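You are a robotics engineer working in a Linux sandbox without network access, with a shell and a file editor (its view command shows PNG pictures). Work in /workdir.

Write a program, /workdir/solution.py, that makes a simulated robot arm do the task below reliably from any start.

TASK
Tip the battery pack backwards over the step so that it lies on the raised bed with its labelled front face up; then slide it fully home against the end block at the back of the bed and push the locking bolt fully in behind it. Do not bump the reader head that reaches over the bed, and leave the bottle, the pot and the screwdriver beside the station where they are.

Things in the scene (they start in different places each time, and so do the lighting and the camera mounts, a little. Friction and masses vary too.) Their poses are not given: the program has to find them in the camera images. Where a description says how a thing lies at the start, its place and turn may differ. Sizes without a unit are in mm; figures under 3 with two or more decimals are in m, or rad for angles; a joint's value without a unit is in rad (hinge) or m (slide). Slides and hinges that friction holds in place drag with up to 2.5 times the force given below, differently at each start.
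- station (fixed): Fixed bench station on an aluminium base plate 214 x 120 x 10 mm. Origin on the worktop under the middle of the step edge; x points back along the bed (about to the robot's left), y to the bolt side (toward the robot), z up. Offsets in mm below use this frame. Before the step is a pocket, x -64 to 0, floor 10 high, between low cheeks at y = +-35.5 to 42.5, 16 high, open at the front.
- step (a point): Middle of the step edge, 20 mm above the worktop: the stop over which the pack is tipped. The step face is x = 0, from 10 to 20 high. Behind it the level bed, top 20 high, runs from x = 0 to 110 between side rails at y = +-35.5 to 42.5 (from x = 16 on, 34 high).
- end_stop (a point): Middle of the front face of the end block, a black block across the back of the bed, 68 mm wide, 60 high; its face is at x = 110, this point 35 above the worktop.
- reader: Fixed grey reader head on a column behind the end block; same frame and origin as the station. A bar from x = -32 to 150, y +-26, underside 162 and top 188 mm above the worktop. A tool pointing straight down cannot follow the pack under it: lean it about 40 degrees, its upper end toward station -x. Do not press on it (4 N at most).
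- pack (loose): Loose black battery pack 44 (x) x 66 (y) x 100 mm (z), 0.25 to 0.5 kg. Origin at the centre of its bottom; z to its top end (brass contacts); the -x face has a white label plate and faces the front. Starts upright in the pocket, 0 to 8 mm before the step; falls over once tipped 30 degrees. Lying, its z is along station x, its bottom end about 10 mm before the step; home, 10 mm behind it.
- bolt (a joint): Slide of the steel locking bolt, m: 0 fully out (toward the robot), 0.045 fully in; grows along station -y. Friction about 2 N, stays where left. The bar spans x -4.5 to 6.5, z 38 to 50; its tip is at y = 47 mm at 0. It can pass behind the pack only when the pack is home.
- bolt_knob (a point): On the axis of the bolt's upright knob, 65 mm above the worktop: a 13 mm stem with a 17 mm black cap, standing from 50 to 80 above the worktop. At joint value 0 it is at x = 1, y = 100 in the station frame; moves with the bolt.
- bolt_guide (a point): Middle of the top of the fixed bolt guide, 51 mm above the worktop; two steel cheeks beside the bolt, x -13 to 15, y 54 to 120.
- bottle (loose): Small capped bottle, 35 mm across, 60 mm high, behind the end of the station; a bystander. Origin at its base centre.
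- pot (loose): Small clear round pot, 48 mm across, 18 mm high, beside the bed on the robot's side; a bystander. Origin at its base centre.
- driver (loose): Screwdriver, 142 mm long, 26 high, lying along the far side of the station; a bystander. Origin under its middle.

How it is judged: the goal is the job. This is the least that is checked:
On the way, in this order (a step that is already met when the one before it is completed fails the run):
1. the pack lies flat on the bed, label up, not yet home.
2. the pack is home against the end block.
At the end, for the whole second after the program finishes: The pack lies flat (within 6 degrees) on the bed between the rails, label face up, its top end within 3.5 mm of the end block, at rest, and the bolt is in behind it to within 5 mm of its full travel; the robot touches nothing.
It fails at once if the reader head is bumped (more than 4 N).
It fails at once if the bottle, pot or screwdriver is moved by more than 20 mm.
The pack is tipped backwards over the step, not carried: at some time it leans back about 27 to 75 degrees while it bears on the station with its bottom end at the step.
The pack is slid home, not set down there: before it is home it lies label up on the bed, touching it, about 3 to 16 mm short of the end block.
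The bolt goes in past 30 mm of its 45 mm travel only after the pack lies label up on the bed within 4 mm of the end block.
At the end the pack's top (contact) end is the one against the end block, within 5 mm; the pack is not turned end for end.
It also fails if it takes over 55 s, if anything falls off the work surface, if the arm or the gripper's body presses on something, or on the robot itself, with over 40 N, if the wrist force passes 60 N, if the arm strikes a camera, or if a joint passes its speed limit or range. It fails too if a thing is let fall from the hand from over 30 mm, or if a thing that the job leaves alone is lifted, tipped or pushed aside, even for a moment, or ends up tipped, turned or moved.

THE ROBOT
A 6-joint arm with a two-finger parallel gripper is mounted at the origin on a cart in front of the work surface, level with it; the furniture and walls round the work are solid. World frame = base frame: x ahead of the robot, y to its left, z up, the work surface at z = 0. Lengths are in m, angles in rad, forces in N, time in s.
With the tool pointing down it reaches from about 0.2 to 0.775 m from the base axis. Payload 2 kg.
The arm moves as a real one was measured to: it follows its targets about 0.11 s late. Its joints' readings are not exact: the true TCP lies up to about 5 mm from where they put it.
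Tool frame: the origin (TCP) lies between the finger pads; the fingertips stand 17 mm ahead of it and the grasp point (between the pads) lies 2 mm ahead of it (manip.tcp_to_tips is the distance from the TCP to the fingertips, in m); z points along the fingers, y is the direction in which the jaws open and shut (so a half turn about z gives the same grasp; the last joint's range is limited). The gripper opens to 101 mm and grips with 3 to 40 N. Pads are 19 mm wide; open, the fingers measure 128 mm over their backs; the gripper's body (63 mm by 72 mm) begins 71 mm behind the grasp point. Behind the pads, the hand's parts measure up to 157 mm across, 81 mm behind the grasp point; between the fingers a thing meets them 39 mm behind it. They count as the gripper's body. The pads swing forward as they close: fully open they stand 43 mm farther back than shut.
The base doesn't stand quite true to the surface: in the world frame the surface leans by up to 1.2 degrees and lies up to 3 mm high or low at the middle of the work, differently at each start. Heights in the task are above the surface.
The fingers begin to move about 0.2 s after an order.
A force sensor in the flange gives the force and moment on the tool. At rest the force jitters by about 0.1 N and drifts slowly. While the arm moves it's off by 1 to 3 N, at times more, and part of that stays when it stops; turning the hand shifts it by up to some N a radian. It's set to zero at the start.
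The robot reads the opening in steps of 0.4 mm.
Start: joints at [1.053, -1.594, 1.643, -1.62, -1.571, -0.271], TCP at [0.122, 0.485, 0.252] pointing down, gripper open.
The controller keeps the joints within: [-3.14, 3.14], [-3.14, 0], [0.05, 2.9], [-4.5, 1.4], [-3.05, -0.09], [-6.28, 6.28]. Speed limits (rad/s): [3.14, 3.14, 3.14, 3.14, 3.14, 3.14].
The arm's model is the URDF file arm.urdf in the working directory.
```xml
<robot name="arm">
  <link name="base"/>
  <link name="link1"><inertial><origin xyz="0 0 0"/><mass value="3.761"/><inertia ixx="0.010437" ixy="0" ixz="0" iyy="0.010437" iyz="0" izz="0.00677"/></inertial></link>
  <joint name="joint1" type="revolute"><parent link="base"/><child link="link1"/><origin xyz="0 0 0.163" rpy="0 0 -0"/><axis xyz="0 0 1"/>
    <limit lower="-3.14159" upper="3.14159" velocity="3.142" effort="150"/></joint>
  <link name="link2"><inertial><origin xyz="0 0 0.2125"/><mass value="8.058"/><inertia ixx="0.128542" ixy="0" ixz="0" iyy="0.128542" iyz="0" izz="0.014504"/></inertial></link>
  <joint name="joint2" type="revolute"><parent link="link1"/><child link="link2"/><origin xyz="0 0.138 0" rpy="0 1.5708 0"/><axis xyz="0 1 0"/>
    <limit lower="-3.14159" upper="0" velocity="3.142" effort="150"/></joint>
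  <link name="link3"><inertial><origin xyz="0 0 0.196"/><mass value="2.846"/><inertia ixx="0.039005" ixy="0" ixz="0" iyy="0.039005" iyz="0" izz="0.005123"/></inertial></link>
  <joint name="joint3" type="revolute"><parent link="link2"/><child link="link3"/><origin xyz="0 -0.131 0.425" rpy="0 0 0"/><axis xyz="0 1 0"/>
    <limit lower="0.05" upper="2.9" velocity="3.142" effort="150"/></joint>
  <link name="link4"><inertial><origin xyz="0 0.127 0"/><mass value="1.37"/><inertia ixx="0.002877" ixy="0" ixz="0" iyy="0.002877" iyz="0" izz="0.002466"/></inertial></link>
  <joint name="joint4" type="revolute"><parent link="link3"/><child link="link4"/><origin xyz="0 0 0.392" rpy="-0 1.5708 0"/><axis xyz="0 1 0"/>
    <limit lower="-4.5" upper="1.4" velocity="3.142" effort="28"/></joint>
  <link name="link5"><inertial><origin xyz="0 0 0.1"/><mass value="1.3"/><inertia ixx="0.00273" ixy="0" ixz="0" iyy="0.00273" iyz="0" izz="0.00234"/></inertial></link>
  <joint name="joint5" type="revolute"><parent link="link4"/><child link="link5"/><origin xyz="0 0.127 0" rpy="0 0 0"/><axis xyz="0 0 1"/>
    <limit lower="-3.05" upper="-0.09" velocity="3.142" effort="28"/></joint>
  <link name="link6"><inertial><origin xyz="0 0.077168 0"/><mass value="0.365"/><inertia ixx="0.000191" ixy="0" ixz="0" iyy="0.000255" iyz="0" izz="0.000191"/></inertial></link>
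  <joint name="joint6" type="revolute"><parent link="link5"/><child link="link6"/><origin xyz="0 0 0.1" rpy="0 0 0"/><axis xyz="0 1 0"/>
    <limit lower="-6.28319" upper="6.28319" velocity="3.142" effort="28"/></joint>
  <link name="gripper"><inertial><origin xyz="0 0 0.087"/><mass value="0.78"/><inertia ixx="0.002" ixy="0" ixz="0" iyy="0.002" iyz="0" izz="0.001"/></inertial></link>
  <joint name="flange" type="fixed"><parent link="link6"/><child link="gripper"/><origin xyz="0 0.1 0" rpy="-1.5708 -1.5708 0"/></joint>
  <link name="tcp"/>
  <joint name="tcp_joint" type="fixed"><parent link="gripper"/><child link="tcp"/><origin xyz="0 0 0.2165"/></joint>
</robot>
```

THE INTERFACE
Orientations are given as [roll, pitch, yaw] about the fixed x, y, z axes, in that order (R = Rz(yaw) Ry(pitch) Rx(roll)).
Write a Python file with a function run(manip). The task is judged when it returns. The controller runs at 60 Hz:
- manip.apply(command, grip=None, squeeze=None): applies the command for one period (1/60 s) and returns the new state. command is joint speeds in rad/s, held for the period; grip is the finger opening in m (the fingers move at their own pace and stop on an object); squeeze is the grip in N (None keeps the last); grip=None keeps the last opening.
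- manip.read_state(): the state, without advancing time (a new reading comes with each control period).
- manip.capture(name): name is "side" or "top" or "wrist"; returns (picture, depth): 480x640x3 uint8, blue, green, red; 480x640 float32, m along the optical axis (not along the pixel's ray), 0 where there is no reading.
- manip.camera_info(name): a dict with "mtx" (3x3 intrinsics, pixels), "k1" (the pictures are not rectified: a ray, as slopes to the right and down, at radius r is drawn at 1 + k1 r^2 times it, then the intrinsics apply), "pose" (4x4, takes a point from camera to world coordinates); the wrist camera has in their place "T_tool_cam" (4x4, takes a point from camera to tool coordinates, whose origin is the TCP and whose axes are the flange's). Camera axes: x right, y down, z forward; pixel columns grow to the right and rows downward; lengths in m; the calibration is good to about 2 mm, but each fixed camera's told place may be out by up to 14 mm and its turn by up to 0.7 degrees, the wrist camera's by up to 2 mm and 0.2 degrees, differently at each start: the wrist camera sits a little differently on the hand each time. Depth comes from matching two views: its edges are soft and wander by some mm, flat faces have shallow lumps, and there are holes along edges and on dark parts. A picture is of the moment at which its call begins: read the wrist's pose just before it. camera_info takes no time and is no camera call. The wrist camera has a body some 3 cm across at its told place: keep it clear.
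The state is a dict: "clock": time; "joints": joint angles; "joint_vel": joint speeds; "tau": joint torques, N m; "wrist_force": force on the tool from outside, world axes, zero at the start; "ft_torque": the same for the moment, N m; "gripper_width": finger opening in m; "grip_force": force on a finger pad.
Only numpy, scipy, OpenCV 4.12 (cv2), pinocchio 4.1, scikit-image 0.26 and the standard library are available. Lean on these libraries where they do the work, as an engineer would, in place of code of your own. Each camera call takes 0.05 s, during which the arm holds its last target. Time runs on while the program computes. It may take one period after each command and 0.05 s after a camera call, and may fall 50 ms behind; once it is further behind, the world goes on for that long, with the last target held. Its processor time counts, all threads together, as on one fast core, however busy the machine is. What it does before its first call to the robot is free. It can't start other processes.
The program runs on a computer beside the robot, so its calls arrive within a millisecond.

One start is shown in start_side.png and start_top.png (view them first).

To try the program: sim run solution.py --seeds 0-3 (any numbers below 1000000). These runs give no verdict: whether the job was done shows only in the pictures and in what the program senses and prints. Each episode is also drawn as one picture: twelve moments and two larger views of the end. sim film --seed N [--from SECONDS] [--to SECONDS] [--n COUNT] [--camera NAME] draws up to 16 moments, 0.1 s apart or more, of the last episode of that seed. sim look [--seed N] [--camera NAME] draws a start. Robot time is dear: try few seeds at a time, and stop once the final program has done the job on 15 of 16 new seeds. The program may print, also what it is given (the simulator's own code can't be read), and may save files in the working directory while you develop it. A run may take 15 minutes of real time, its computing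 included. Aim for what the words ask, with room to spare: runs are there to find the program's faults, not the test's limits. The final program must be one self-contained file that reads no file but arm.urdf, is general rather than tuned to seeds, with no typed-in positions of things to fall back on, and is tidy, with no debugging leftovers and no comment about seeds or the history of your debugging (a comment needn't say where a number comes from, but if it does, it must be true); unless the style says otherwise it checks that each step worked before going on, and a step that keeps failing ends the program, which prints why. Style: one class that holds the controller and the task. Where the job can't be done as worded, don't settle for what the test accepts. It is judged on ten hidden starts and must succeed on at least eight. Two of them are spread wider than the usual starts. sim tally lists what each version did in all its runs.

View /workdir/start_side.png

View /workdir/start_top.png

```bash
cd /workdir; ls -la; sim --help; sim run --help; sim look --help; sim film --help; nproc; python3 -V
```

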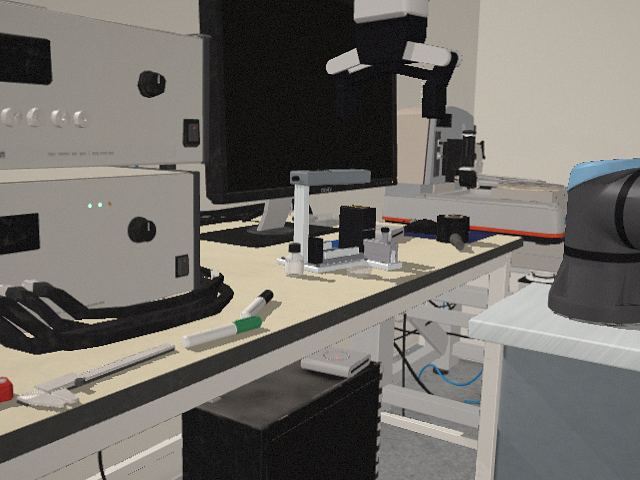

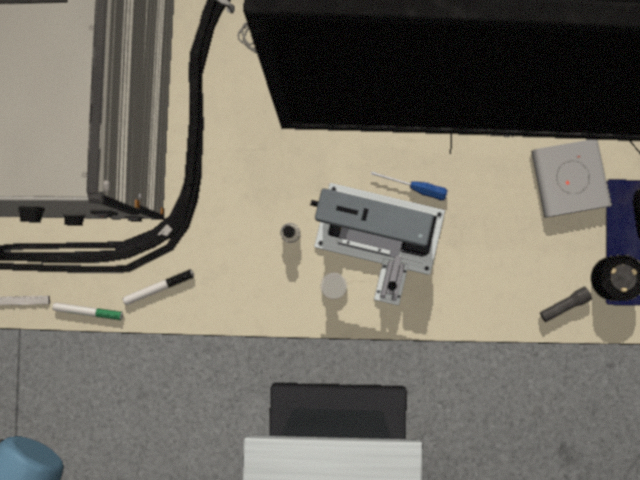

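```text
total 1020
drwxr-xr-x  3 agent agent   4096 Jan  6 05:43 .
drwxr-xr-x 23 root  root    4096 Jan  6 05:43 ..
-rw-r--r--  1 agent agent   2854 Jan  1  1970 arm.urdf
drwxr-xr-x  2 agent agent   4096 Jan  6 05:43 pics
-rw-r--r--  1 agent agent 532991 Jan  1  1970 start_side.png
-rw-r--r--  1 agent agent 489691 Jan  1  1970 start_top.png
usage: sim [-h] {run,look,film,tally} ...

positional arguments:
  {run,look,film,tally}

options:
  -h, --help            show this help message and exit
usage: sim run [-h] [--seeds SEEDS] [--film] program

positional arguments:
  program

options:
  -h, --help     show this help message and exit
  --seeds SEEDS
  --film
usage: sim look [-h] [--seed SEED] [--camera CAMERA]

options:
  -h, --help       show this help message and exit
  --seed SEED
  --camera CAMERA
usage: sim film [-h] [--seed SEED] [--from START] [--to STOP] [--n N]
                [--camera CAMERA]

options:
  -h, --help       show this help message and exit
  --seed SEED
  --from START
  --to STOP
  --n N
  --camera CAMERA
4
Python 3.13.15
```

```bash
cd /workdir; sim look --seed 1; sim look --seed 1 --camera wrist; sim look --seed 2 --camera top; ls pics; cat arm.urdf | head -5; sim tally
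```

```bash
cd /workdir; python3 -c "
import cv2
a=cv2.imread('start_top.png')[150:330,260:480]; b=cv2.imread('start_side.png')[140:320,250:470]
cv2.imwrite('/tmp/z.png',cv2.resize(cv2.vconcat([a,b]),None,fx=4,fy=4,interpolation=cv2.INTER_CUBIC))"; python3 -c "import matplotlib; print('mpl')"; python3 -c "import mujoco"
```

View /tmp/z.png

```text
picture: /workdir/pics/look_1.png
picture: /workdir/pics/look_2.png
picture: /workdir/pics/look_3.png
look_1.png
look_2.png
look_3.png
<robot name="arm">
  <link name="base"/>
  <link name="link1"><inertial><origin xyz="0 0 0"/><mass value="3.761"/><inertia ixx="0.010437" ixy="0" ixz="0" iyy="0.010437" iyz="0" izz="0.00677"/></inertial></link>
  <joint name="joint1" type="revolute"><parent link="base"/><child link="link1"/><origin xyz="0 0 0.163" rpy="0 0 -0"/><axis xyz="0 0 1"/>
    <limit lower="-3.14159" upper="3.14159" velocity="3.142" effort="150"/></joint>
no runs yet
```

```text
Traceback (most recent call last):
  File "<string>", line 1, in <module>
    import matplotlib; print('mpl')
    ^^^^^^^^^^^^^^^^^
ModuleNotFoundError: No module named 'matplotlib'
```

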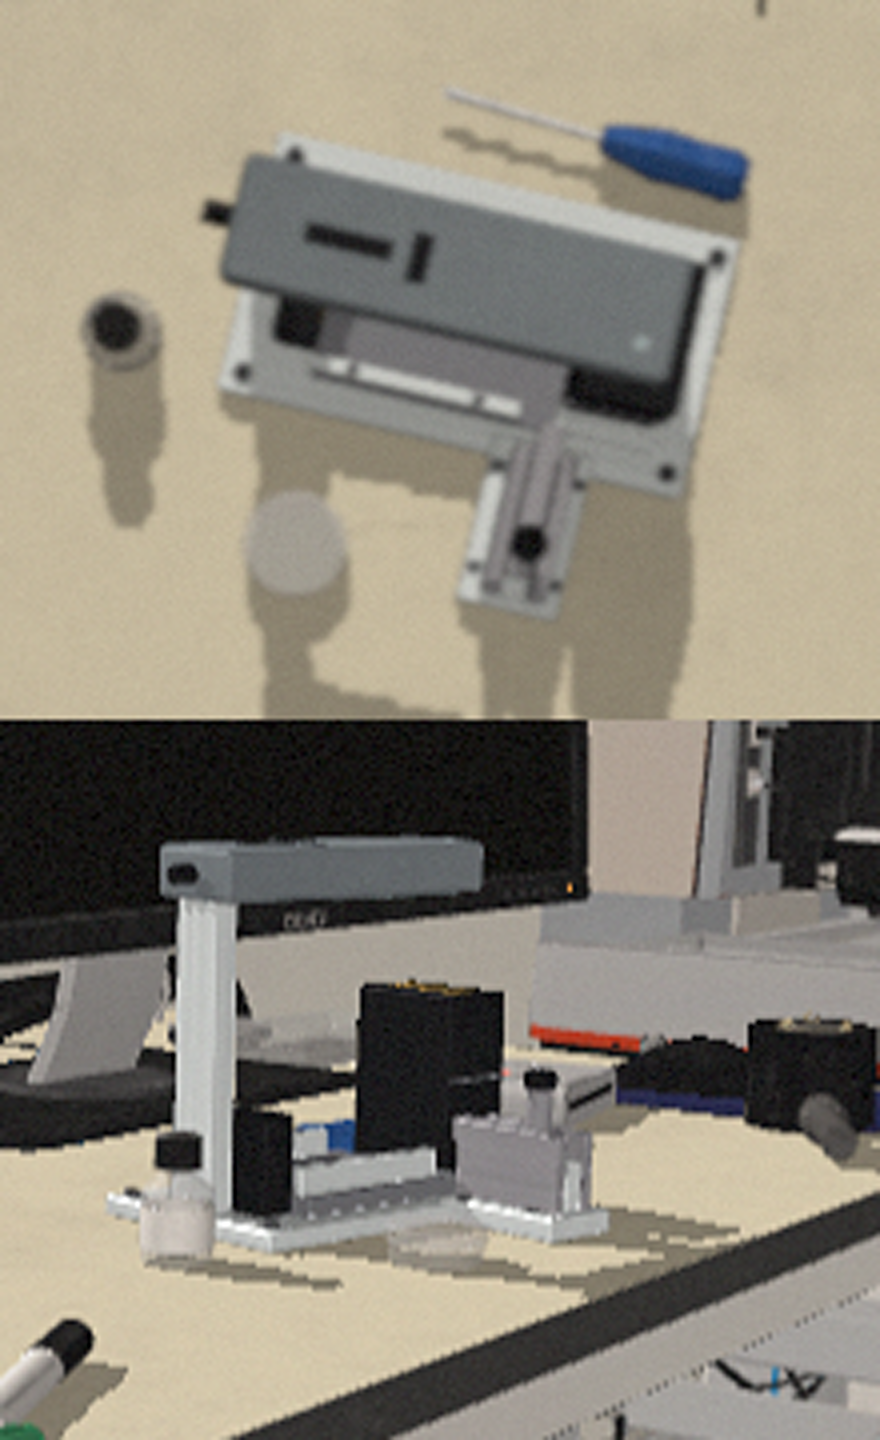

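View /workdir/pics/look_1.png

View /workdir/pics/look_2.png

View /workdir/pics/look_3.png

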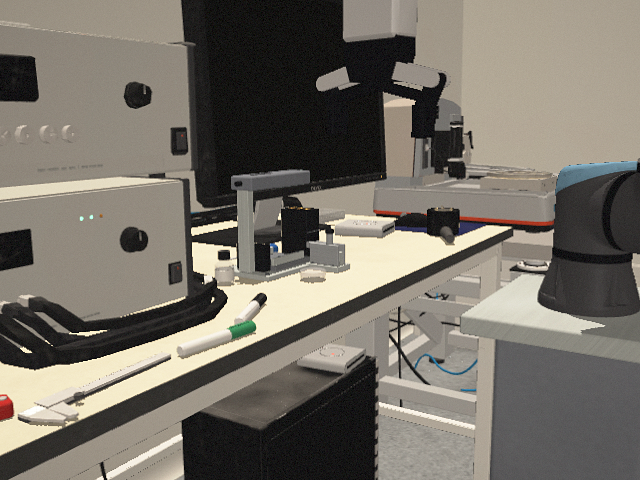

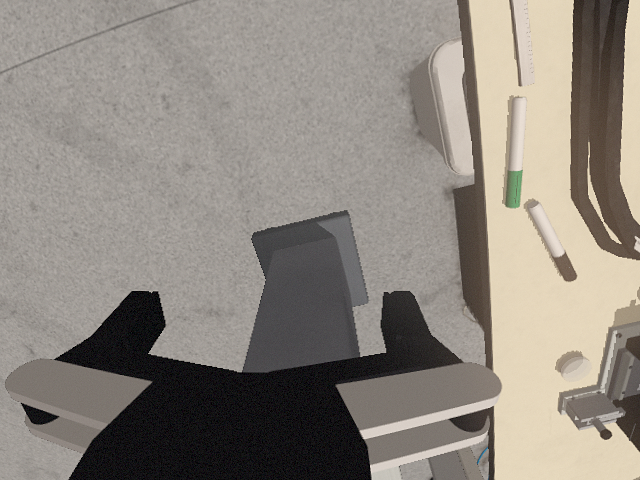

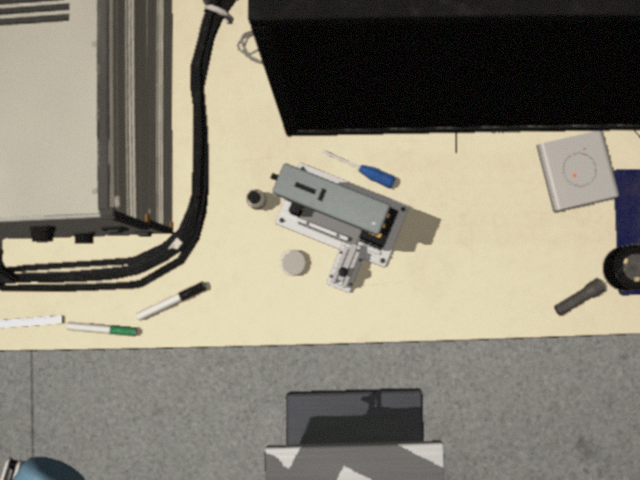

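```bash
cd /workdir; mkdir -p data dev; cat > dev/p0.py <<'E'
import numpy as np, pickle, time
def run(m):
    d={}
    s=m.read_state(); print(s, m.tcp_to_tips, [a for a in dir(m) if a[0]!='_'])
    for c in ('top','side','wrist'):
        d[c]=(m.capture(c),m.camera_info(c)); print(c,m.camera_info(c))
    d['s']=s
    for i in range(120):
        s=m.apply(np.zeros(6),grip=0.0,squeeze=20)
        if i%10==0: print(s['clock'],s['gripper_width'],s['grip_force'],s['wrist_force'])
    d['closed']=m.capture('wrist'); d['closed_side']=m.capture('side')
    pickle.dump(d,open('/workdir/data/p0_%d.pkl'%(time.time()*1000),'wb'))
E
sim run dev/p0.py --seeds 0; ls data
```

```text
seed 0: ran (3.55 s)
  peaks (forces smoothed over 0.04 s; joint_speed as a share of its limit): {'wrist_N': 0.18, 'joint_speed': 0.0}
  printed:
    {'clock': 0.0, 'joints': array([ 1.0527  , -1.5939  ,  1.6434  , -1.6203  , -1.5708  , -0.271308]), 'joint_vel': array([ 3.20396952e-04, -3.04529057e-04, -7.28413636e-04, -9.09005860e-04,
           -5.90303722e-04, -3.16409991e-05]), 'tau': array([ 4.54566978e-02, -2.19870549e+01, -2.24661518e+01, -2.41105971e+00,
           -1.59790642e-02,  1.42625373e-02]), 'wrist_force': array([0., 0., 0.]), 'ft_torque': array([-7.81701398e-05, -1.09987884e-03,  6.65328149e-04]), 'grip_force': 0.0, 'gripper_width': 0.100608} 0.017 ['Unreachable', 'apply', 'camera_info', 'capture', 'read_state', 'tcp_to_tips']
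    top {'mtx': array([[778.7311564 ,   0.        , 351.08871339],
           [  0.        , 778.7311564 , 232.49391359],
           [  0.        ,   0.        ,   1.        ]]), 'k1': -0.10800373849739814, 'pose': array([[-0.00301873, -0.99615021,  0.08761081,  0.43223346],
           [-0.99994534,  0.00388396,  0.00970711, -0.00565831],
           [-0.01001001, -0.08757672, -0.99610748,  1.38426291],
           [ 0.        ,  0.        ,  0.        ,  1.        ]])}
    side {'mtx': array([[673.18184292,   0.        , 316.50423058],
           [  0.        , 673.18184292, 236.09286323],
           [  0.        ,   0.        ,   1.        ]]), 'k1': -0.030430753211692158, 'pose': array([[-0.82932695, -0.07456411,  0.55376621, -0.21357305],
           [-0.55845494,  0.14354745, -0.81702032,  1.07180523],
           [-0.01857133, -0.98683044, -0.16068847,  0.27128616],
           [ 0.        ,  0.        ,  0.        ,  1.        ]])}
    wrist {'mtx': array([[343.1261642 ,   0.        , 321.21817297],
           [  0.        , 343.1261642 , 237.61229931],
           [  0.        ,   0.        ,   1.        ]]), 'k1': -0.06687267352621283, 'T_tool_cam': array([[-2.67415082e-04, -9.15792903e-01, -4.01650704e-01,
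             8.97378248e-02],
           [ 9.99999732e-01,  2.88808873e-05, -7.31640502e-04,
             2.18725130e-02],
           [ 6.81631208e-04, -4.01650792e-01,  9.15792650e-01,
            -1.56144245e-01],
           [ 0.00000000e+00,  0.00000000e+00,  0.00000000e+00,
             1.00000000e+00]])}
    0.1667 0.100608 0.0 [0.10369197 0.0351277  0.01939878]
    0.3333 0.100608 0.0 [-0.04382515  0.13395035 -0.16026819]
    0.5 0.08999700000000001 0.0 [ 0.02301547 -0.04262519 -0.07906762]
    0.6667 0.06916800000000001 0.0 [-0.10602757  0.1015506  -0.04574692]
    0.8333 0.041265 0.0 [ 0.02681066 -0.0151891  -0.20424148]
    1.0 0.01965 0.0 [ 0.06485084 -0.00395552 -0.25715562]
    1.1667 0.000393 0.0 [ 0.01083984  0.12366879 -0.19363977]
    1.3333 -0.0 0.0 [ 0.00279555  0.07543099 -0.05903541]
    1.5 -0.0 0.0 [-0.06877214  0.00340263 -0.09415235]
    1.6667 -0.0 0.0 [ 0.1735749   0.01525115 -0.09860158]
    1.8333 -0.0 0.0 [ 0.06248293 -0.08187026 -0.23215017]
    2.0 -0.0 0.0 [ 0.08265198 -0.12611162  0.08042125]
seed 0 drawn, picture: /workdir/pics/film_1_0.png
1 run
p0_1799214286577.pkl
```

```bash
cd /workdir; cat > dev/util.py <<'E'
import numpy as np, cv2, pickle, glob
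def dvis(d,lo,hi):
    v=cv2.applyColorMap(np.clip((d-lo)/(hi-lo)*255,0,255).astype(np.uint8),cv2.COLORMAP_TURBO); v[d==0]=0; return v
def cloud(d,ci,T):
    K=ci['mtx']; v,u=np.mgrid[:480,:640]
    x=(u-K[0,2])/K[0,0]; y=(v-K[1,2])/K[1,1]; a,b=x,y
    for i in range(10):
        f=1+ci['k1']*(a*a+b*b); a,b=x/f,y/f
    return np.stack([a*d,b*d,d],-1)@T[:3,:3].T+T[:3,3]
E
python3 -c "
import sys; sys.path.insert(0,'dev')
from util import *
d=pickle.load(open(glob.glob('data/p0*')[0],'rb'))
(i,z),ci=d['top']; P=cloud(z,ci,ci['pose']); h=P[...,2].copy(); h[z==0]=0
a=cv2.hconcat([i,dvis(h,-.02,.25)])
b=cv2.hconcat([d['closed'][0],dvis(d['closed'][1],.05,.3)])
c=cv2.hconcat([d['closed_side'][0],dvis(d['wrist'][0][1],.05,.3)])
cv2.imwrite('/tmp/z.png',cv2.vconcat([a,b,c]))
T=d['wrist'][1]['T_tool_cam']
P=cloud(d['closed'][1],d['wrist'][1],T)[(d['closed'][1]>0)&(d['closed'][1]<.25)]
for z in np.arange(-.11,.03,.005):
    p=P[(P[:,2]>z)&(P[:,2]<z+.005)]
    if len(p): print(round(z,3),len(p),(p.min(0)*1e3).round()[:2],(p.max(0)*1e3).round()[:2])
"
```

View /tmp/z.png

```text
-0.11 4808 [  3. -38.] [14. 36.]
-0.105 4330 [ -6. -42.] [14. 37.]
-0.1 3537 [ -7. -43.] [13. 38.]
-0.095 2970 [-22. -57.] [14. 40.]
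-0.09 2536 [-18. -46.] [13. 40.]
-0.085 1848 [-25. -59.] [13. 40.]
-0.08 515 [-31. -52.] [12. 42.]
-0.075 1216 [-38. -68.] [ 9. 43.]
-0.07 1398 [-34. -60.] [10. 41.]
-0.065 1251 [-39. -67.] [ 9. 35.]
-0.06 1101 [-64. -87.] [ 9. 48.]
-0.055 1061 [-72. -92.] [ 9. 33.]
-0.05 933 [-28. -50.] [ 9. 29.]
-0.045 839 [-79. -39.] [ 9. 50.]
-0.04 777 [-39. -46.] [ 9. 32.]
-0.035 566 [-50. -35.] [ 9. 34.]
-0.03 340 [-44. -45.] [ 8. 31.]
-0.025 437 [-117.  -43.] [ 6. 58.]
-0.02 852 [-129.  -98.] [ 9. 59.]
-0.015 452 [-39. -40.] [ 9. 31.]
-0.01 212 [-131.  -41.] [ 9. 60.]
-0.005 225 [-149. -147.] [ 9. 62.]
0.0 196 [-40. -31.] [ 9. 30.]
0.005 171 [-86. -50.] [ 9. 34.]
0.01 63 [-77. -30.] [ 8. 20.]
0.015 29 [-79. -14.] [ 7. 28.]
0.02 17 [-83. -24.] [ 4. 14.]
0.025 13 [-112.  -57.] [ 2. 39.]
0.03 10 [-70. -21.] [-1. 16.]
```

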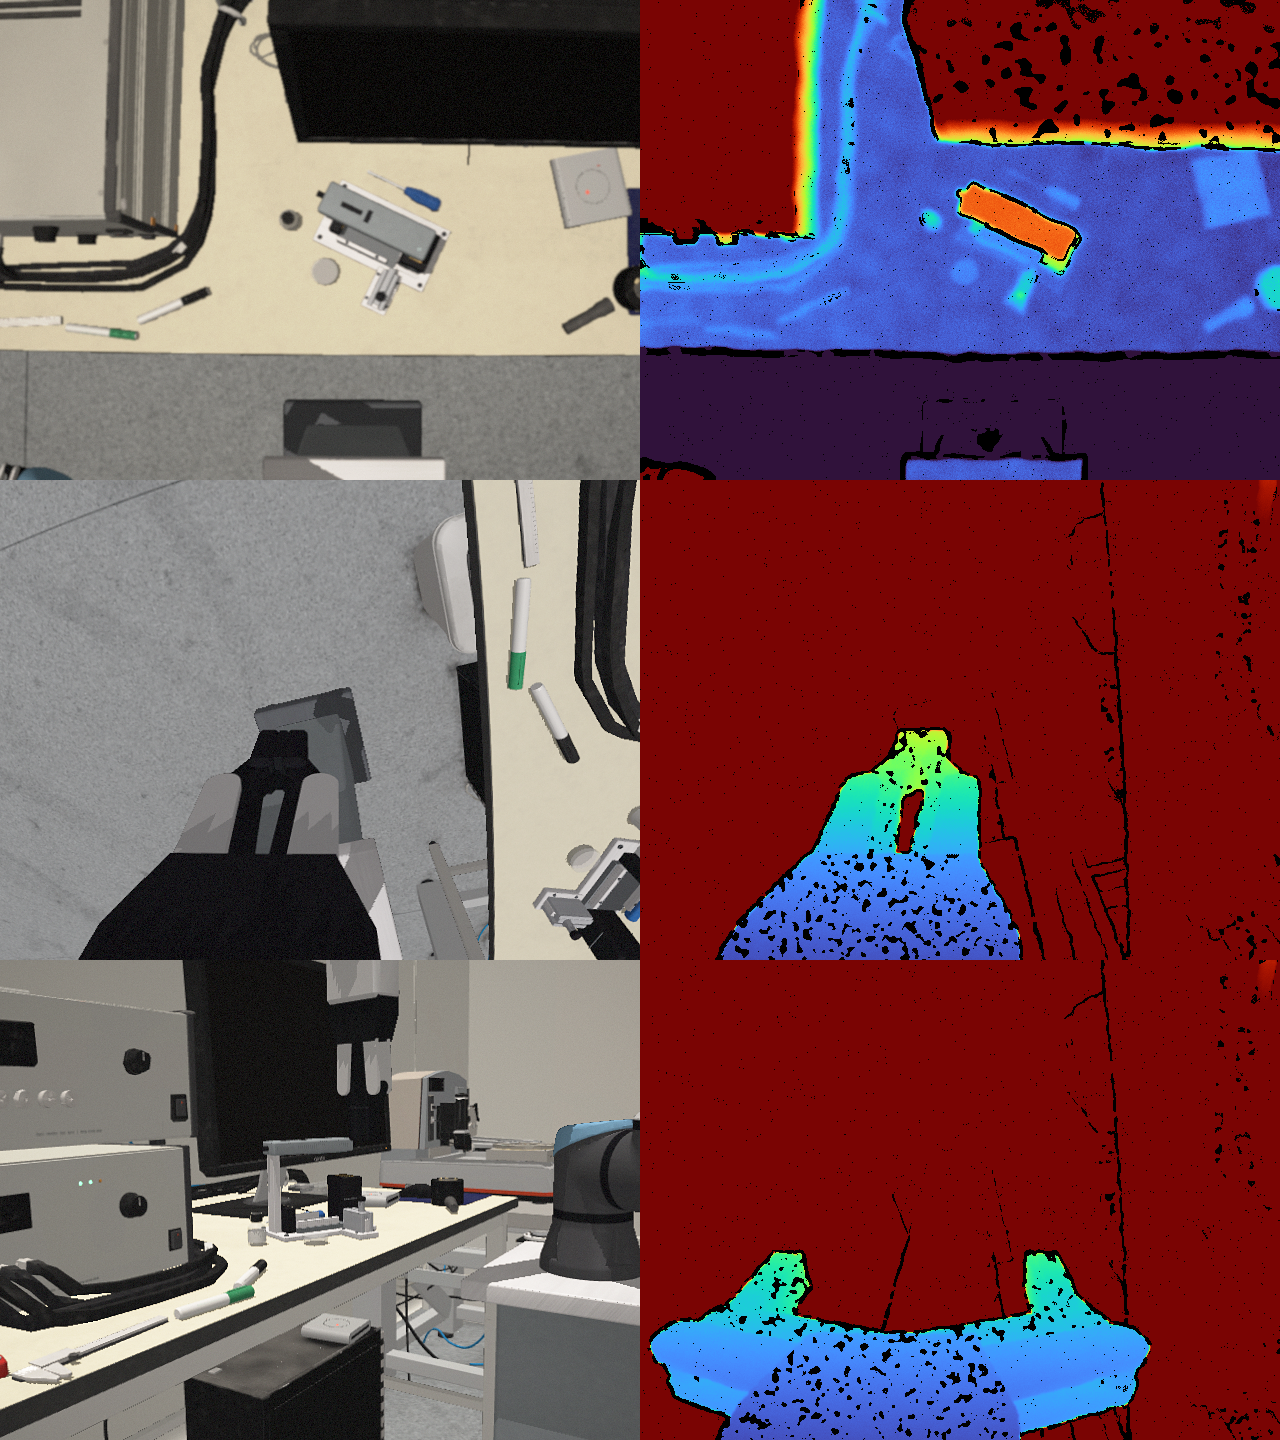

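```bash
cd /workdir; for s in $(seq 3 18); do sim look --seed $s --camera top; done >/dev/null; python3 -c "
import cv2
im=[cv2.imread('pics/look_%d.png'%i)[90:370,200:600] for i in range(4,20)]
cv2.imwrite('/tmp/z.png',cv2.vconcat([cv2.hconcat(im[i*4:i*4+4]) for i in range(4)]))"
python3 -c "
import sys; sys.path.insert(0,'dev')
from util import *
d=pickle.load(open(glob.glob('data/p0*')[0],'rb'))
(i,z),ci=d['top']; P=cloud(z,ci,ci['pose'])
for uv in [(400,135),(400,120),(400,80),(400,40),(400,10),(600,135),(600,40),(630,285),(100,100),(150,200),(380,220),(400,345),(590,190),(635,230)]: print(uv,P[uv[1],uv[0]].round(3))
"
```

View /tmp/z.png

```text
(400, 135) [ 0.432 -0.006  1.384]
(400, 120) [ 0.701 -0.068  0.245]
(400, 80) [ 0.432 -0.006  1.384]
(400, 40) [ 0.721 -0.053  0.544]
(400, 10) [ 0.735 -0.05   0.6  ]
(600, 135) [ 0.694 -0.392  0.171]
(600, 40) [ 0.716 -0.272  0.563]
(630, 285) [ 0.456 -0.471  0.06 ]
(100, 100) [0.692 0.33  0.409]
(150, 200) [0.581 0.303 0.253]
(380, 220) [ 0.556 -0.039  0.193]
(400, 345) [ 0.355 -0.077  0.009]
(590, 190) [ 0.625 -0.415  0.031]
(635, 230) [ 0.556 -0.504  0.003]
```

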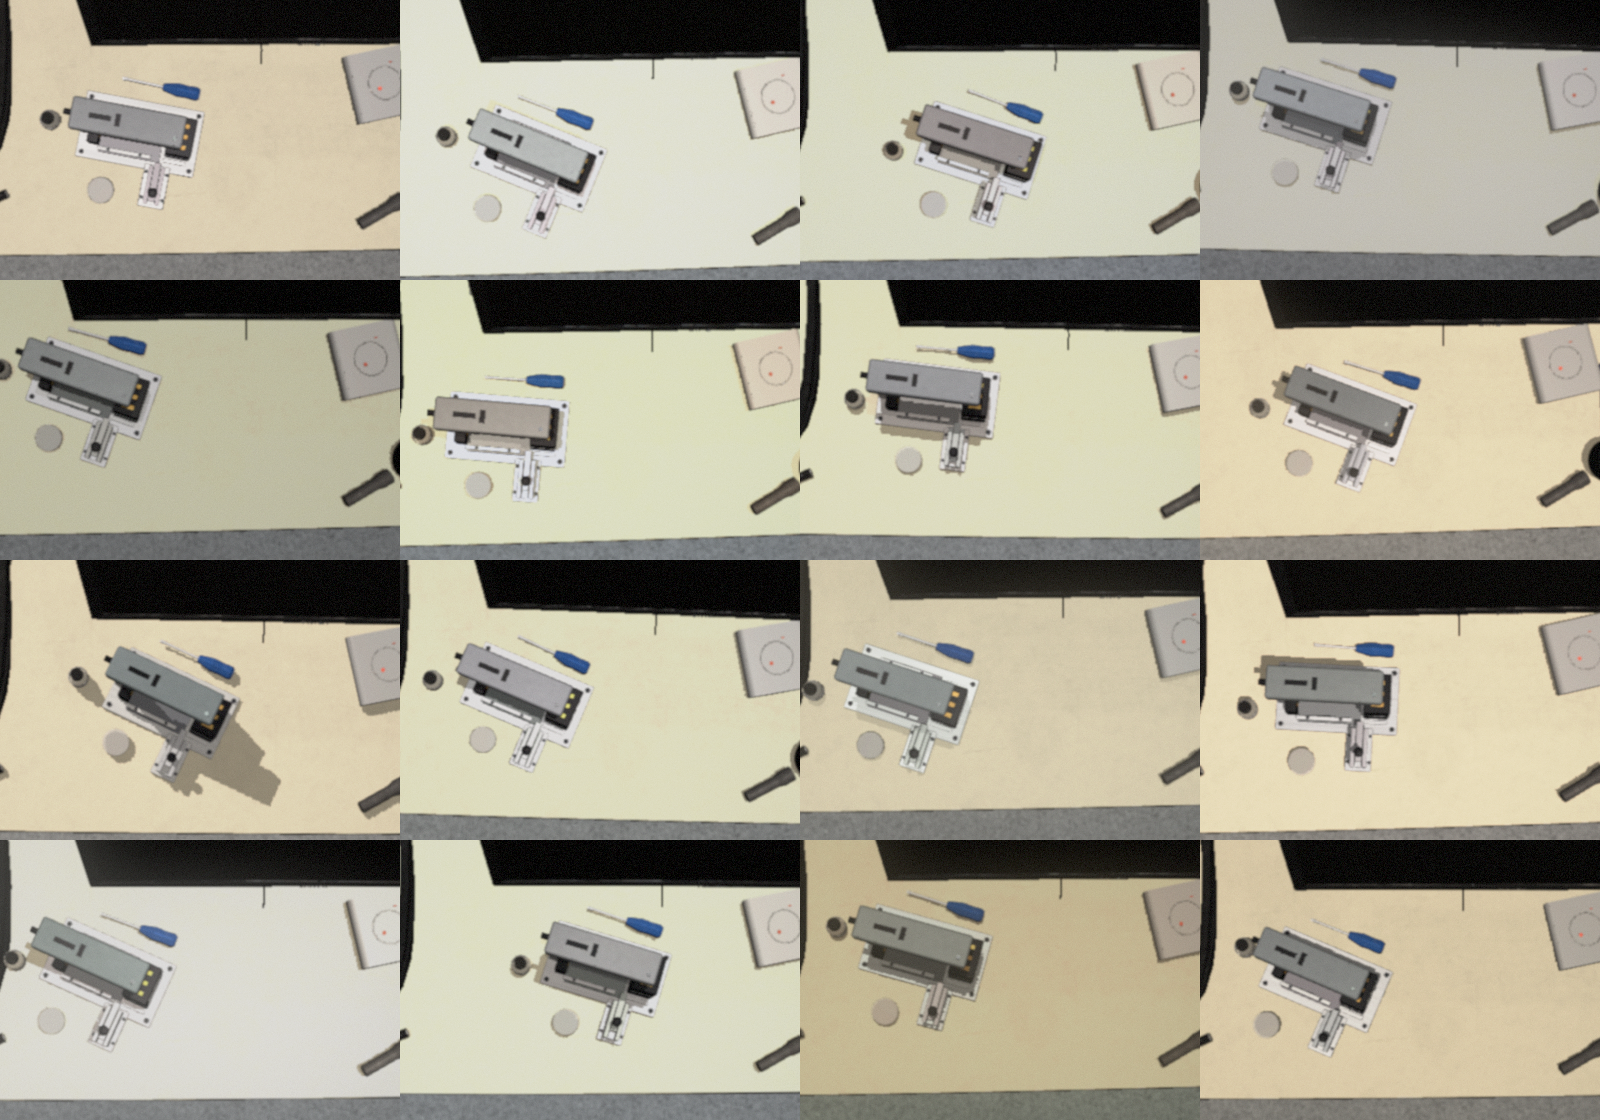

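```bash
cd /workdir; cat > dev/p1.py <<'E'
import numpy as np, pickle, time, cv2, pinocchio as pin
from scipy import ndimage
from scipy.spatial.transform import Rotation as Rot
DT=1/60
class C:
    def __init__(s,m):
        s.m=m; s.model=pin.buildModelFromUrdf('arm.urdf'); s.data=s.model.createData(); s.f=s.model.getFrameId('tcp')
        s.st=m.read_state(); s.q=s.st['joints'].copy()
    def fk(s,q):
        pin.framesForwardKinematics(s.model,s.data,q); return s.data.oMf[s.f].copy()
    def ik(s,T,q):
        q=q.copy()
        for i in range(100):
            e=pin.log6(s.fk(q).actInv(T)).vector
            if np.linalg.norm(e)<1e-6: break
            J=pin.computeFrameJacobian(s.model,s.data,q,s.f)
            d=np.linalg.solve(J,e); q+=d*min(1,.3/abs(d).max())
        return q
    def step(s,q):
        s.st=s.m.apply((q-s.q)/DT,grip=0.,squeeze=30); s.q=q
    def movej(s,q1):
        q0=s.q.copy(); n=int(max(.6,abs(q1-q0).max()/.7)/DT)
        for t in np.arange(1,n+1)/n: s.step(q0+(q1-q0)*t**3*(10-15*t+6*t*t))
    def wait(s,t):
        for i in range(int(t/DT)): s.step(s.q)
    def pose(s,tip,az,lean):
        R=Rot.from_euler('ZY',[az,-lean],degrees=True).as_matrix()@np.diag([1,-1,-1.])
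        return s.S*pin.SE3(R,np.array(tip)*1e-3-.017*R[:,2])
    def coarse(s,d,ci):
        K=ci['mtx']; v,u=np.mgrid[:480,:640]
        x=(u-K[0,2])/K[0,0]; y=(v-K[1,2])/K[1,1]; a,b=x,y
        for i in range(5):
            f=1+ci['k1']*(a*a+b*b); a,b=x/f,y/f
        P=np.stack([a*d,b*d,d],-1)@ci['pose'][:3,:3].T+ci['pose'][:3,3]
        lab,n=ndimage.label((d>0)&(abs(P[...,2]-.188)<.03))
        best=None
        for i in range(1,n+1):
            p=P[lab==i]
            if len(p)<800: continue
            c=p.mean(0); w,V=np.linalg.eigh(np.cov(p[:,:2].T)); sz=np.sqrt(12*w)
            e=abs(sz-[.052,.182]).sum(); print(c,sz,p[:,2].std())
            if best is None or e<best[0]: best=(e,c,V[:,1]*np.sign(V[1,1]))
        e,c,x=best
        s.S=pin.SE3(Rot.from_euler('z',np.arctan2(x[1],x[0])).as_matrix(),np.r_[c[:2]-.059*x,0])
def run(m):
    c=C(m); out={}
    top=m.capture('top'); ci=m.camera_info('top'); c.coarse(top[1],ci); out['top']=(top,ci); out['S']=c.S.homogeneous
    T=c.fk(c.q); T.translation[2]+=.06; c.movej(c.ik(T,c.q))
    out['v']=[]
    for v in [((30,170,250),-90,20),((-30,130,170),-90,25),((-120,30,220),0,35),((-120,0,150),0,55),((-100,0,85),0,55)]:
        q=c.ik(c.pose(*v),c.q); c.movej(q); c.wait(.5)
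        print(c.st['clock'],q.round(2),((c.st['joints']-q)*1e3).round(2),c.st['wrist_force'].round(1))
        out['v'].append((c.fk(m.read_state()['joints']).homogeneous,m.capture('wrist'),m.camera_info('wrist')))
    pickle.dump(out,open('/workdir/data/p1_%d.pkl'%(time.time()*1000),'wb'))
E
cat > /tmp/t.py <<'E'
import sys; sys.path.insert(0,'dev')
from util import *
from p1 import *
d=pickle.load(open(glob.glob('data/p0*')[0],'rb'))
class M:
    def read_state(s): return d['s']
c=C(M()); c.coarse(d['top'][0][1],d['top'][1]); print(c.S)
for yaw,p in [(None,None),(95,(.6,-.12,0)),(55,(.45,-.12,0)),(55,(.45,.05,0)),(95,(.45,0.05,0))]:
  if yaw: c.S=pin.SE3(Rot.from_euler('z',yaw,degrees=True).as_matrix(),np.array(p))
  q0=c.q; print(yaw,p)
  for v in [((30,170,250),-90,20),((-30,130,170),-90,25),((-120,30,220),0,35),((-120,0,150),0,55),((-100,0,85),0,55),((10,0,40),0,55),((1,125,66),-90,25)]:
    q=c.ik(c.pose(*v),q0); tr=np.array([c.fk(q0+(q-q0)*t).translation for t in np.linspace(0,1,5)]); q0=q; c.fk(q)
    print(q.round(2),[c.data.oMi[i].translation.round(2) for i in (4,5,6)],c.S.actInv(tr[2]).round(2))
E
python3 /tmp/t.py
```

```text
[0.73814654 0.30910105 0.18479393] [0.0072649  0.36637448] 0.017055644809915435
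[0.69724371 0.01096022 0.18896838] [0.00770643 0.15614087] 0.017556495127798857
[ 0.69446428 -0.26546274  0.18718623] [0.00919979 0.35176927] 0.017522421207124994
[ 0.55519349 -0.03364024  0.1907938 ] [0.04669204 0.17918857] 0.007173064664926839
  R =
 0.435672 -0.900105         0
 0.900105  0.435672         0
        0         0         1
  p =   0.529489 -0.0867465          0

None None
[-0.25 -2.13  2.11 -1.9  -1.64  0.19] [array([ 0.16, -0.04,  0.53]), array([0.2 , 0.09, 0.53]), array([0.29, 0.06, 0.56])] [0.25 0.33 0.27]
[-0.5  -2.16  2.38 -2.23 -1.55 -0.04] [array([ 0.13, -0.06,  0.43]), array([0.19, 0.05, 0.43]), array([0.27, 0.  , 0.47])] [0.   0.15 0.22]
[-1.03 -1.55  1.7  -1.35 -1.07 -2.25] [array([ 0.21, -0.34,  0.53]), array([ 0.32, -0.27,  0.53]), array([ 0.37, -0.35,  0.49])] [-0.06  0.09  0.2 ]
[-1.13 -1.28  1.71 -1.27 -0.88 -2.52] [array([ 0.21, -0.43,  0.41]), array([ 0.33, -0.37,  0.41]), array([ 0.36, -0.44,  0.34])] [-0.13  0.01  0.2 ]
[-1.1  -1.22  1.82 -1.46 -0.86 -2.49] [array([ 0.22, -0.41,  0.34]), array([ 0.33, -0.36,  0.34]), array([ 0.37, -0.42,  0.28])] [-0.12 -0.    0.13]
[-0.92 -1.22  2.   -1.78 -0.75 -2.29] [array([ 0.26, -0.33,  0.29]), array([ 0.36, -0.26,  0.29]), array([ 0.41, -0.32,  0.23])] [-0.06 -0.    0.07]
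[-0.37 -1.91  2.56 -2.66 -1.6   0.07] [array([ 0.16, -0.06,  0.33]), array([0.21, 0.06, 0.33]), array([0.29, 0.03, 0.37])] [0.02 0.09 0.03]
95 (0.6, -0.12, 0)
[-0.76 -2.01  2.03 -1.82 -1.31 -0.82] [array([ 0.16, -0.14,  0.54]), array([ 0.24, -0.05,  0.54]), array([ 0.31, -0.11,  0.56])] [0.37 0.17 0.26]
[-0.85 -1.85  2.18 -2.17 -1.22 -0.89] [array([ 0.17, -0.19,  0.45]), array([ 0.27, -0.1 ,  0.45]), array([ 0.33, -0.17,  0.47])] [-0.    0.15  0.23]
[-0.81 -0.95  0.87 -0.99 -1.2  -2.56] [array([ 0.44, -0.46,  0.54]), array([ 0.54, -0.37,  0.54]), array([ 0.6 , -0.43,  0.49])] [-0.1   0.07  0.23]
[-0.84 -0.62  0.6  -0.7  -1.06 -2.74] [array([ 0.5 , -0.55,  0.42]), array([ 0.59, -0.46,  0.42]), array([ 0.63, -0.51,  0.34])] [-0.13  0.01  0.2 ]
[-0.83 -0.65  0.83 -0.9  -1.05 -2.73] [array([ 0.49, -0.53,  0.35]), array([ 0.59, -0.44,  0.35]), array([ 0.63, -0.49,  0.28])] [-0.13 -0.    0.13]
[-0.73 -0.81  1.24 -1.2  -0.98 -2.65] [array([ 0.49, -0.43,  0.3 ]), array([ 0.57, -0.34,  0.3 ]), array([ 0.62, -0.38,  0.23])] [-0.06 -0.    0.07]
[-0.78 -1.72  2.39 -2.54 -1.24 -0.82] [array([ 0.18, -0.17,  0.34]), array([ 0.27, -0.07,  0.34]), array([ 0.33, -0.14,  0.37])] [-0.01  0.06  0.06]
55 (0.45, -0.12, 0)
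[-0.3  -2.29  2.17 -1.78 -1.68  0.29] [array([ 0.11, -0.03,  0.53]), array([0.14, 0.1 , 0.53]), array([0.23, 0.07, 0.56])] [0.23 0.32 0.28]
[-0.64 -2.42  2.46 -2.04 -1.56 -0.02] [array([ 0.06, -0.04,  0.43]), array([0.14, 0.06, 0.43]), array([0.21, 0.01, 0.47])] [0.   0.15 0.23]
[-1.28 -1.73  1.86 -1.29 -1.1  -2.34] [array([ 0.1 , -0.31,  0.53]), array([ 0.22, -0.27,  0.53]), array([ 0.25, -0.36,  0.49])] [-0.06  0.09  0.2 ]
[-1.37 -1.44  1.9  -1.25 -0.94 -2.6 ] [array([ 0.09, -0.4 ,  0.41]), array([ 0.21, -0.37,  0.41]), array([ 0.22, -0.44,  0.34])] [-0.13  0.01  0.2 ]
[-1.34 -1.38  2.02 -1.45 -0.92 -2.57] [array([ 0.1 , -0.38,  0.35]), array([ 0.22, -0.36,  0.35]), array([ 0.24, -0.43,  0.28])] [-0.12 -0.    0.13]
[-1.15 -1.37  2.2  -1.77 -0.79 -2.37] [array([ 0.15, -0.31,  0.29]), array([ 0.27, -0.26,  0.29]), array([ 0.3 , -0.34,  0.23])] [-0.06 -0.    0.07]
[-0.46 -2.18  2.67 -2.5  -1.63  0.13] [array([ 0.09, -0.04,  0.33]), array([0.15, 0.07, 0.33]), array([0.23, 0.03, 0.37])] [0.02 0.1  0.03]
55 (0.45, 0.05, 0)
[ 0.38 -2.02  2.02 -1.77 -1.86  0.96] [array([0.19, 0.08, 0.54]), array([0.14, 0.2 , 0.54]), array([0.23, 0.24, 0.56])] [0.13 0.32 0.26]
[ 0.21 -2.16  2.35 -2.07 -1.88  0.77] [array([0.14, 0.04, 0.44]), array([0.12, 0.16, 0.44]), array([0.21, 0.18, 0.47])] [0.   0.15 0.23]
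[-1.1  -2.08  2.11 -1.28 -1.04 -2.14] [array([ 0.09, -0.16,  0.52]), array([ 0.2 , -0.1 ,  0.52]), array([ 0.25, -0.19,  0.49])] [-0.09  0.1   0.17]
[-1.27 -1.82  2.26 -1.3  -0.87 -2.5 ] [array([ 0.08, -0.24,  0.41]), array([ 0.2 , -0.2 ,  0.41]), array([ 0.22, -0.27,  0.34])] [-0.13  0.01  0.19]
[-1.22 -1.72  2.39 -1.56 -0.83 -2.45] [array([ 0.09, -0.23,  0.34]), array([ 0.21, -0.18,  0.34]), array([ 0.24, -0.26,  0.28])] [-0.13 -0.    0.13]
[-0.91 -1.59  2.53 -2.12 -0.67 -2.06] [array([ 0.14, -0.17,  0.27]), array([ 0.24, -0.09,  0.27]), array([ 0.3 , -0.17,  0.23])] [-0.06 -0.01  0.07]
[ 0.27 -1.9   2.51 -2.47 -1.9   0.83] [array([0.17, 0.06, 0.34]), array([0.14, 0.18, 0.34]), array([0.23, 0.2 , 0.37])] [-0.    0.13 -0.  ]
95 (0.45, 0.05, 0)
[-0.56 -2.55  2.2  -1.5  -1.36 -0.62] [array([ 0.02, -0.  ,  0.54]), array([0.08, 0.11, 0.54]), array([0.16, 0.06, 0.56])] [0.21 0.16 0.3 ]
[-0.84 -2.58  2.44 -1.7  -1.23 -0.88] [array([ 0.02, -0.02,  0.45]), array([0.12, 0.07, 0.45]), array([ 0.18, -0.  ,  0.47])] [0.   0.15 0.23]
[-0.79 -1.51  1.63 -1.2  -1.2  -2.55] [array([ 0.3 , -0.29,  0.54]), array([ 0.39, -0.2 ,  0.54]), array([ 0.45, -0.26,  0.49])] [-0.07  0.1   0.24]
[-0.84 -1.22  1.6  -1.1  -1.06 -2.74] [array([ 0.35, -0.38,  0.42]), array([ 0.44, -0.29,  0.42]), array([ 0.48, -0.34,  0.34])] [-0.13  0.01  0.2 ]
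[-0.82 -1.18  1.72 -1.27 -1.04 -2.72] [array([ 0.34, -0.36,  0.35]), array([ 0.44, -0.27,  0.35]), array([ 0.48, -0.32,  0.28])] [-0.12 -0.    0.13]
[-0.68 -1.24  1.97 -1.52 -0.94 -2.61] [array([ 0.34, -0.27,  0.3 ]), array([ 0.42, -0.17,  0.3 ]), array([ 0.47, -0.21,  0.23])] [-0.06 -0.    0.07]
[-0.65 -2.54  2.71 -2.08 -1.28 -0.69] [array([ 0.03, -0.02,  0.34]), array([0.11, 0.08, 0.34]), array([0.18, 0.03, 0.37])] [0.02 0.08 0.1 ]
```

```bash
cd /workdir; python3 - <<'E'
s=open('dev/p1.py').read()
s=s.replace("[((30,170,250),-90,20),((-30,130,170),-90,25),((-120,30,220),0,35),((-120,0,150),0,55),((-100,0,85),0,55)]","[((-110,20,260),0,30),((-120,0,150),0,50),((-100,0,85),0,55),((-120,50,240),0,30),((0,120,240),-90,10),((0,130,120),-90,10)]")
s=s.replace("T.translation[2]+=.06","T.translation[2]+=.05")
open('dev/p1.py','w').write(s)
E
sim run dev/p1.py --seeds 1-2
```

```text
seed 1: ran (13.53 s, 0.05 s of it while the program computed)
  peaks (forces smoothed over 0.04 s; joint_speed as a share of its limit): {'wrist_N': 3.35, 'joint_speed': 0.41}
  printed:
    [0.7059265  0.32768384 0.18668198] [0.00851794 0.3263375 ] 0.018037117737761222
    [ 0.68504357 -0.38372268  0.18869456] [0.00700022 0.13707387] 0.01723541059114816
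    [ 0.68471933 -0.19245794  0.18825926] [0.00682622 0.22903728] 0.017234088800986175
    [0.5677231  0.0605561  0.17962905] [0.04746975 0.17619516] 0.005466526577312228
    4.0833 [-0.7  -1.35  1.34 -1.22 -1.16 -2.29] [-0.01  0.   -0.   -0.01 -0.   -0.01] [ 0.9  0.3 -1.9]
    5.2333 [-0.81 -1.1   1.39 -1.18 -0.98 -2.54] [-0.  0.  0.  0. -0.  0.] [ 0.6 -0.6 -1.9]
    6.3833 [-0.8  -1.02  1.49 -1.27 -0.93 -2.59] [-0.    0.    0.    0.   -0.01  0.01] [ 0.1 -0.5 -2.8]
    7.5333 [-0.75 -1.4   1.45 -1.26 -1.18 -2.34] [-0.   -0.   -0.   -0.    0.01 -0.  ] [ 0.3 -0.4 -1.9]
    11.0333 [-0.32 -1.87  1.92 -1.78 -1.52 -0.27] [-0.    0.01 -0.    0.    0.01 -0.01] [-4.2  0.6 -0.3]
    12.1833 [-0.33 -1.84  2.21 -2.11 -1.52 -0.27] [-0.    0.01 -0.    0.01 -0.    0.  ] [-4.8  0.  -0.3]
seed 2: ran (13.73 s, 0.1 s of it while the program computed)
  peaks (forces smoothed over 0.04 s; joint_speed as a share of its limit): {'wrist_N': 3.4, 'joint_speed': 0.42}
  printed:
    [0.73810677 0.31332057 0.18531756] [0.00786164 0.38278677] 0.01681782763343304
    [ 0.69897128 -0.2782519   0.18678989] [0.00846254 0.4056025 ] 0.017303554248082928
    [0.57670212 0.02201501 0.19274743] [0.04876674 0.17883592] 0.0071545199891607575
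    3.9667 [-0.85 -1.59  1.63 -1.38 -1.1  -2.05] [-0.    0.01 -0.    0.   -0.    0.  ] [-0.  -0.8  0.1]
    5.1167 [-1.   -1.37  1.79 -1.42 -0.87 -2.36] [-0.01  0.01 -0.01 -0.    0.   -0.  ] [ 0.1 -0.9 -0.2]
    6.2667 [-1.   -1.26  1.89 -1.54 -0.81 -2.41] [ 0.    0.   -0.    0.01  0.   -0.  ] [-0.3 -0.7  0.1]
    7.4167 [-0.9  -1.65  1.73 -1.4  -1.11 -2.1 ] [ 0.   -0.01  0.   -0.01  0.01 -0.  ] [-0.2 -0.6 -0.5]
    11.2333 [-0.24 -1.86  1.91 -1.79 -1.6   0.19] [ 0.    0.   -0.   -0.   -0.01 -0.  ] [-1.9 -0.9 -0.4]
    12.3833 [-0.23 -1.82  2.19 -2.12 -1.6   0.19] [-0.   -0.   -0.    0.01  0.   -0.  ] [-1.6 -0.9  0.1]
seed 1 drawn, picture: /workdir/pics/film_3_1.png
seed 2 drawn, picture: /workdir/pics/film_3_2.png
2 run
```

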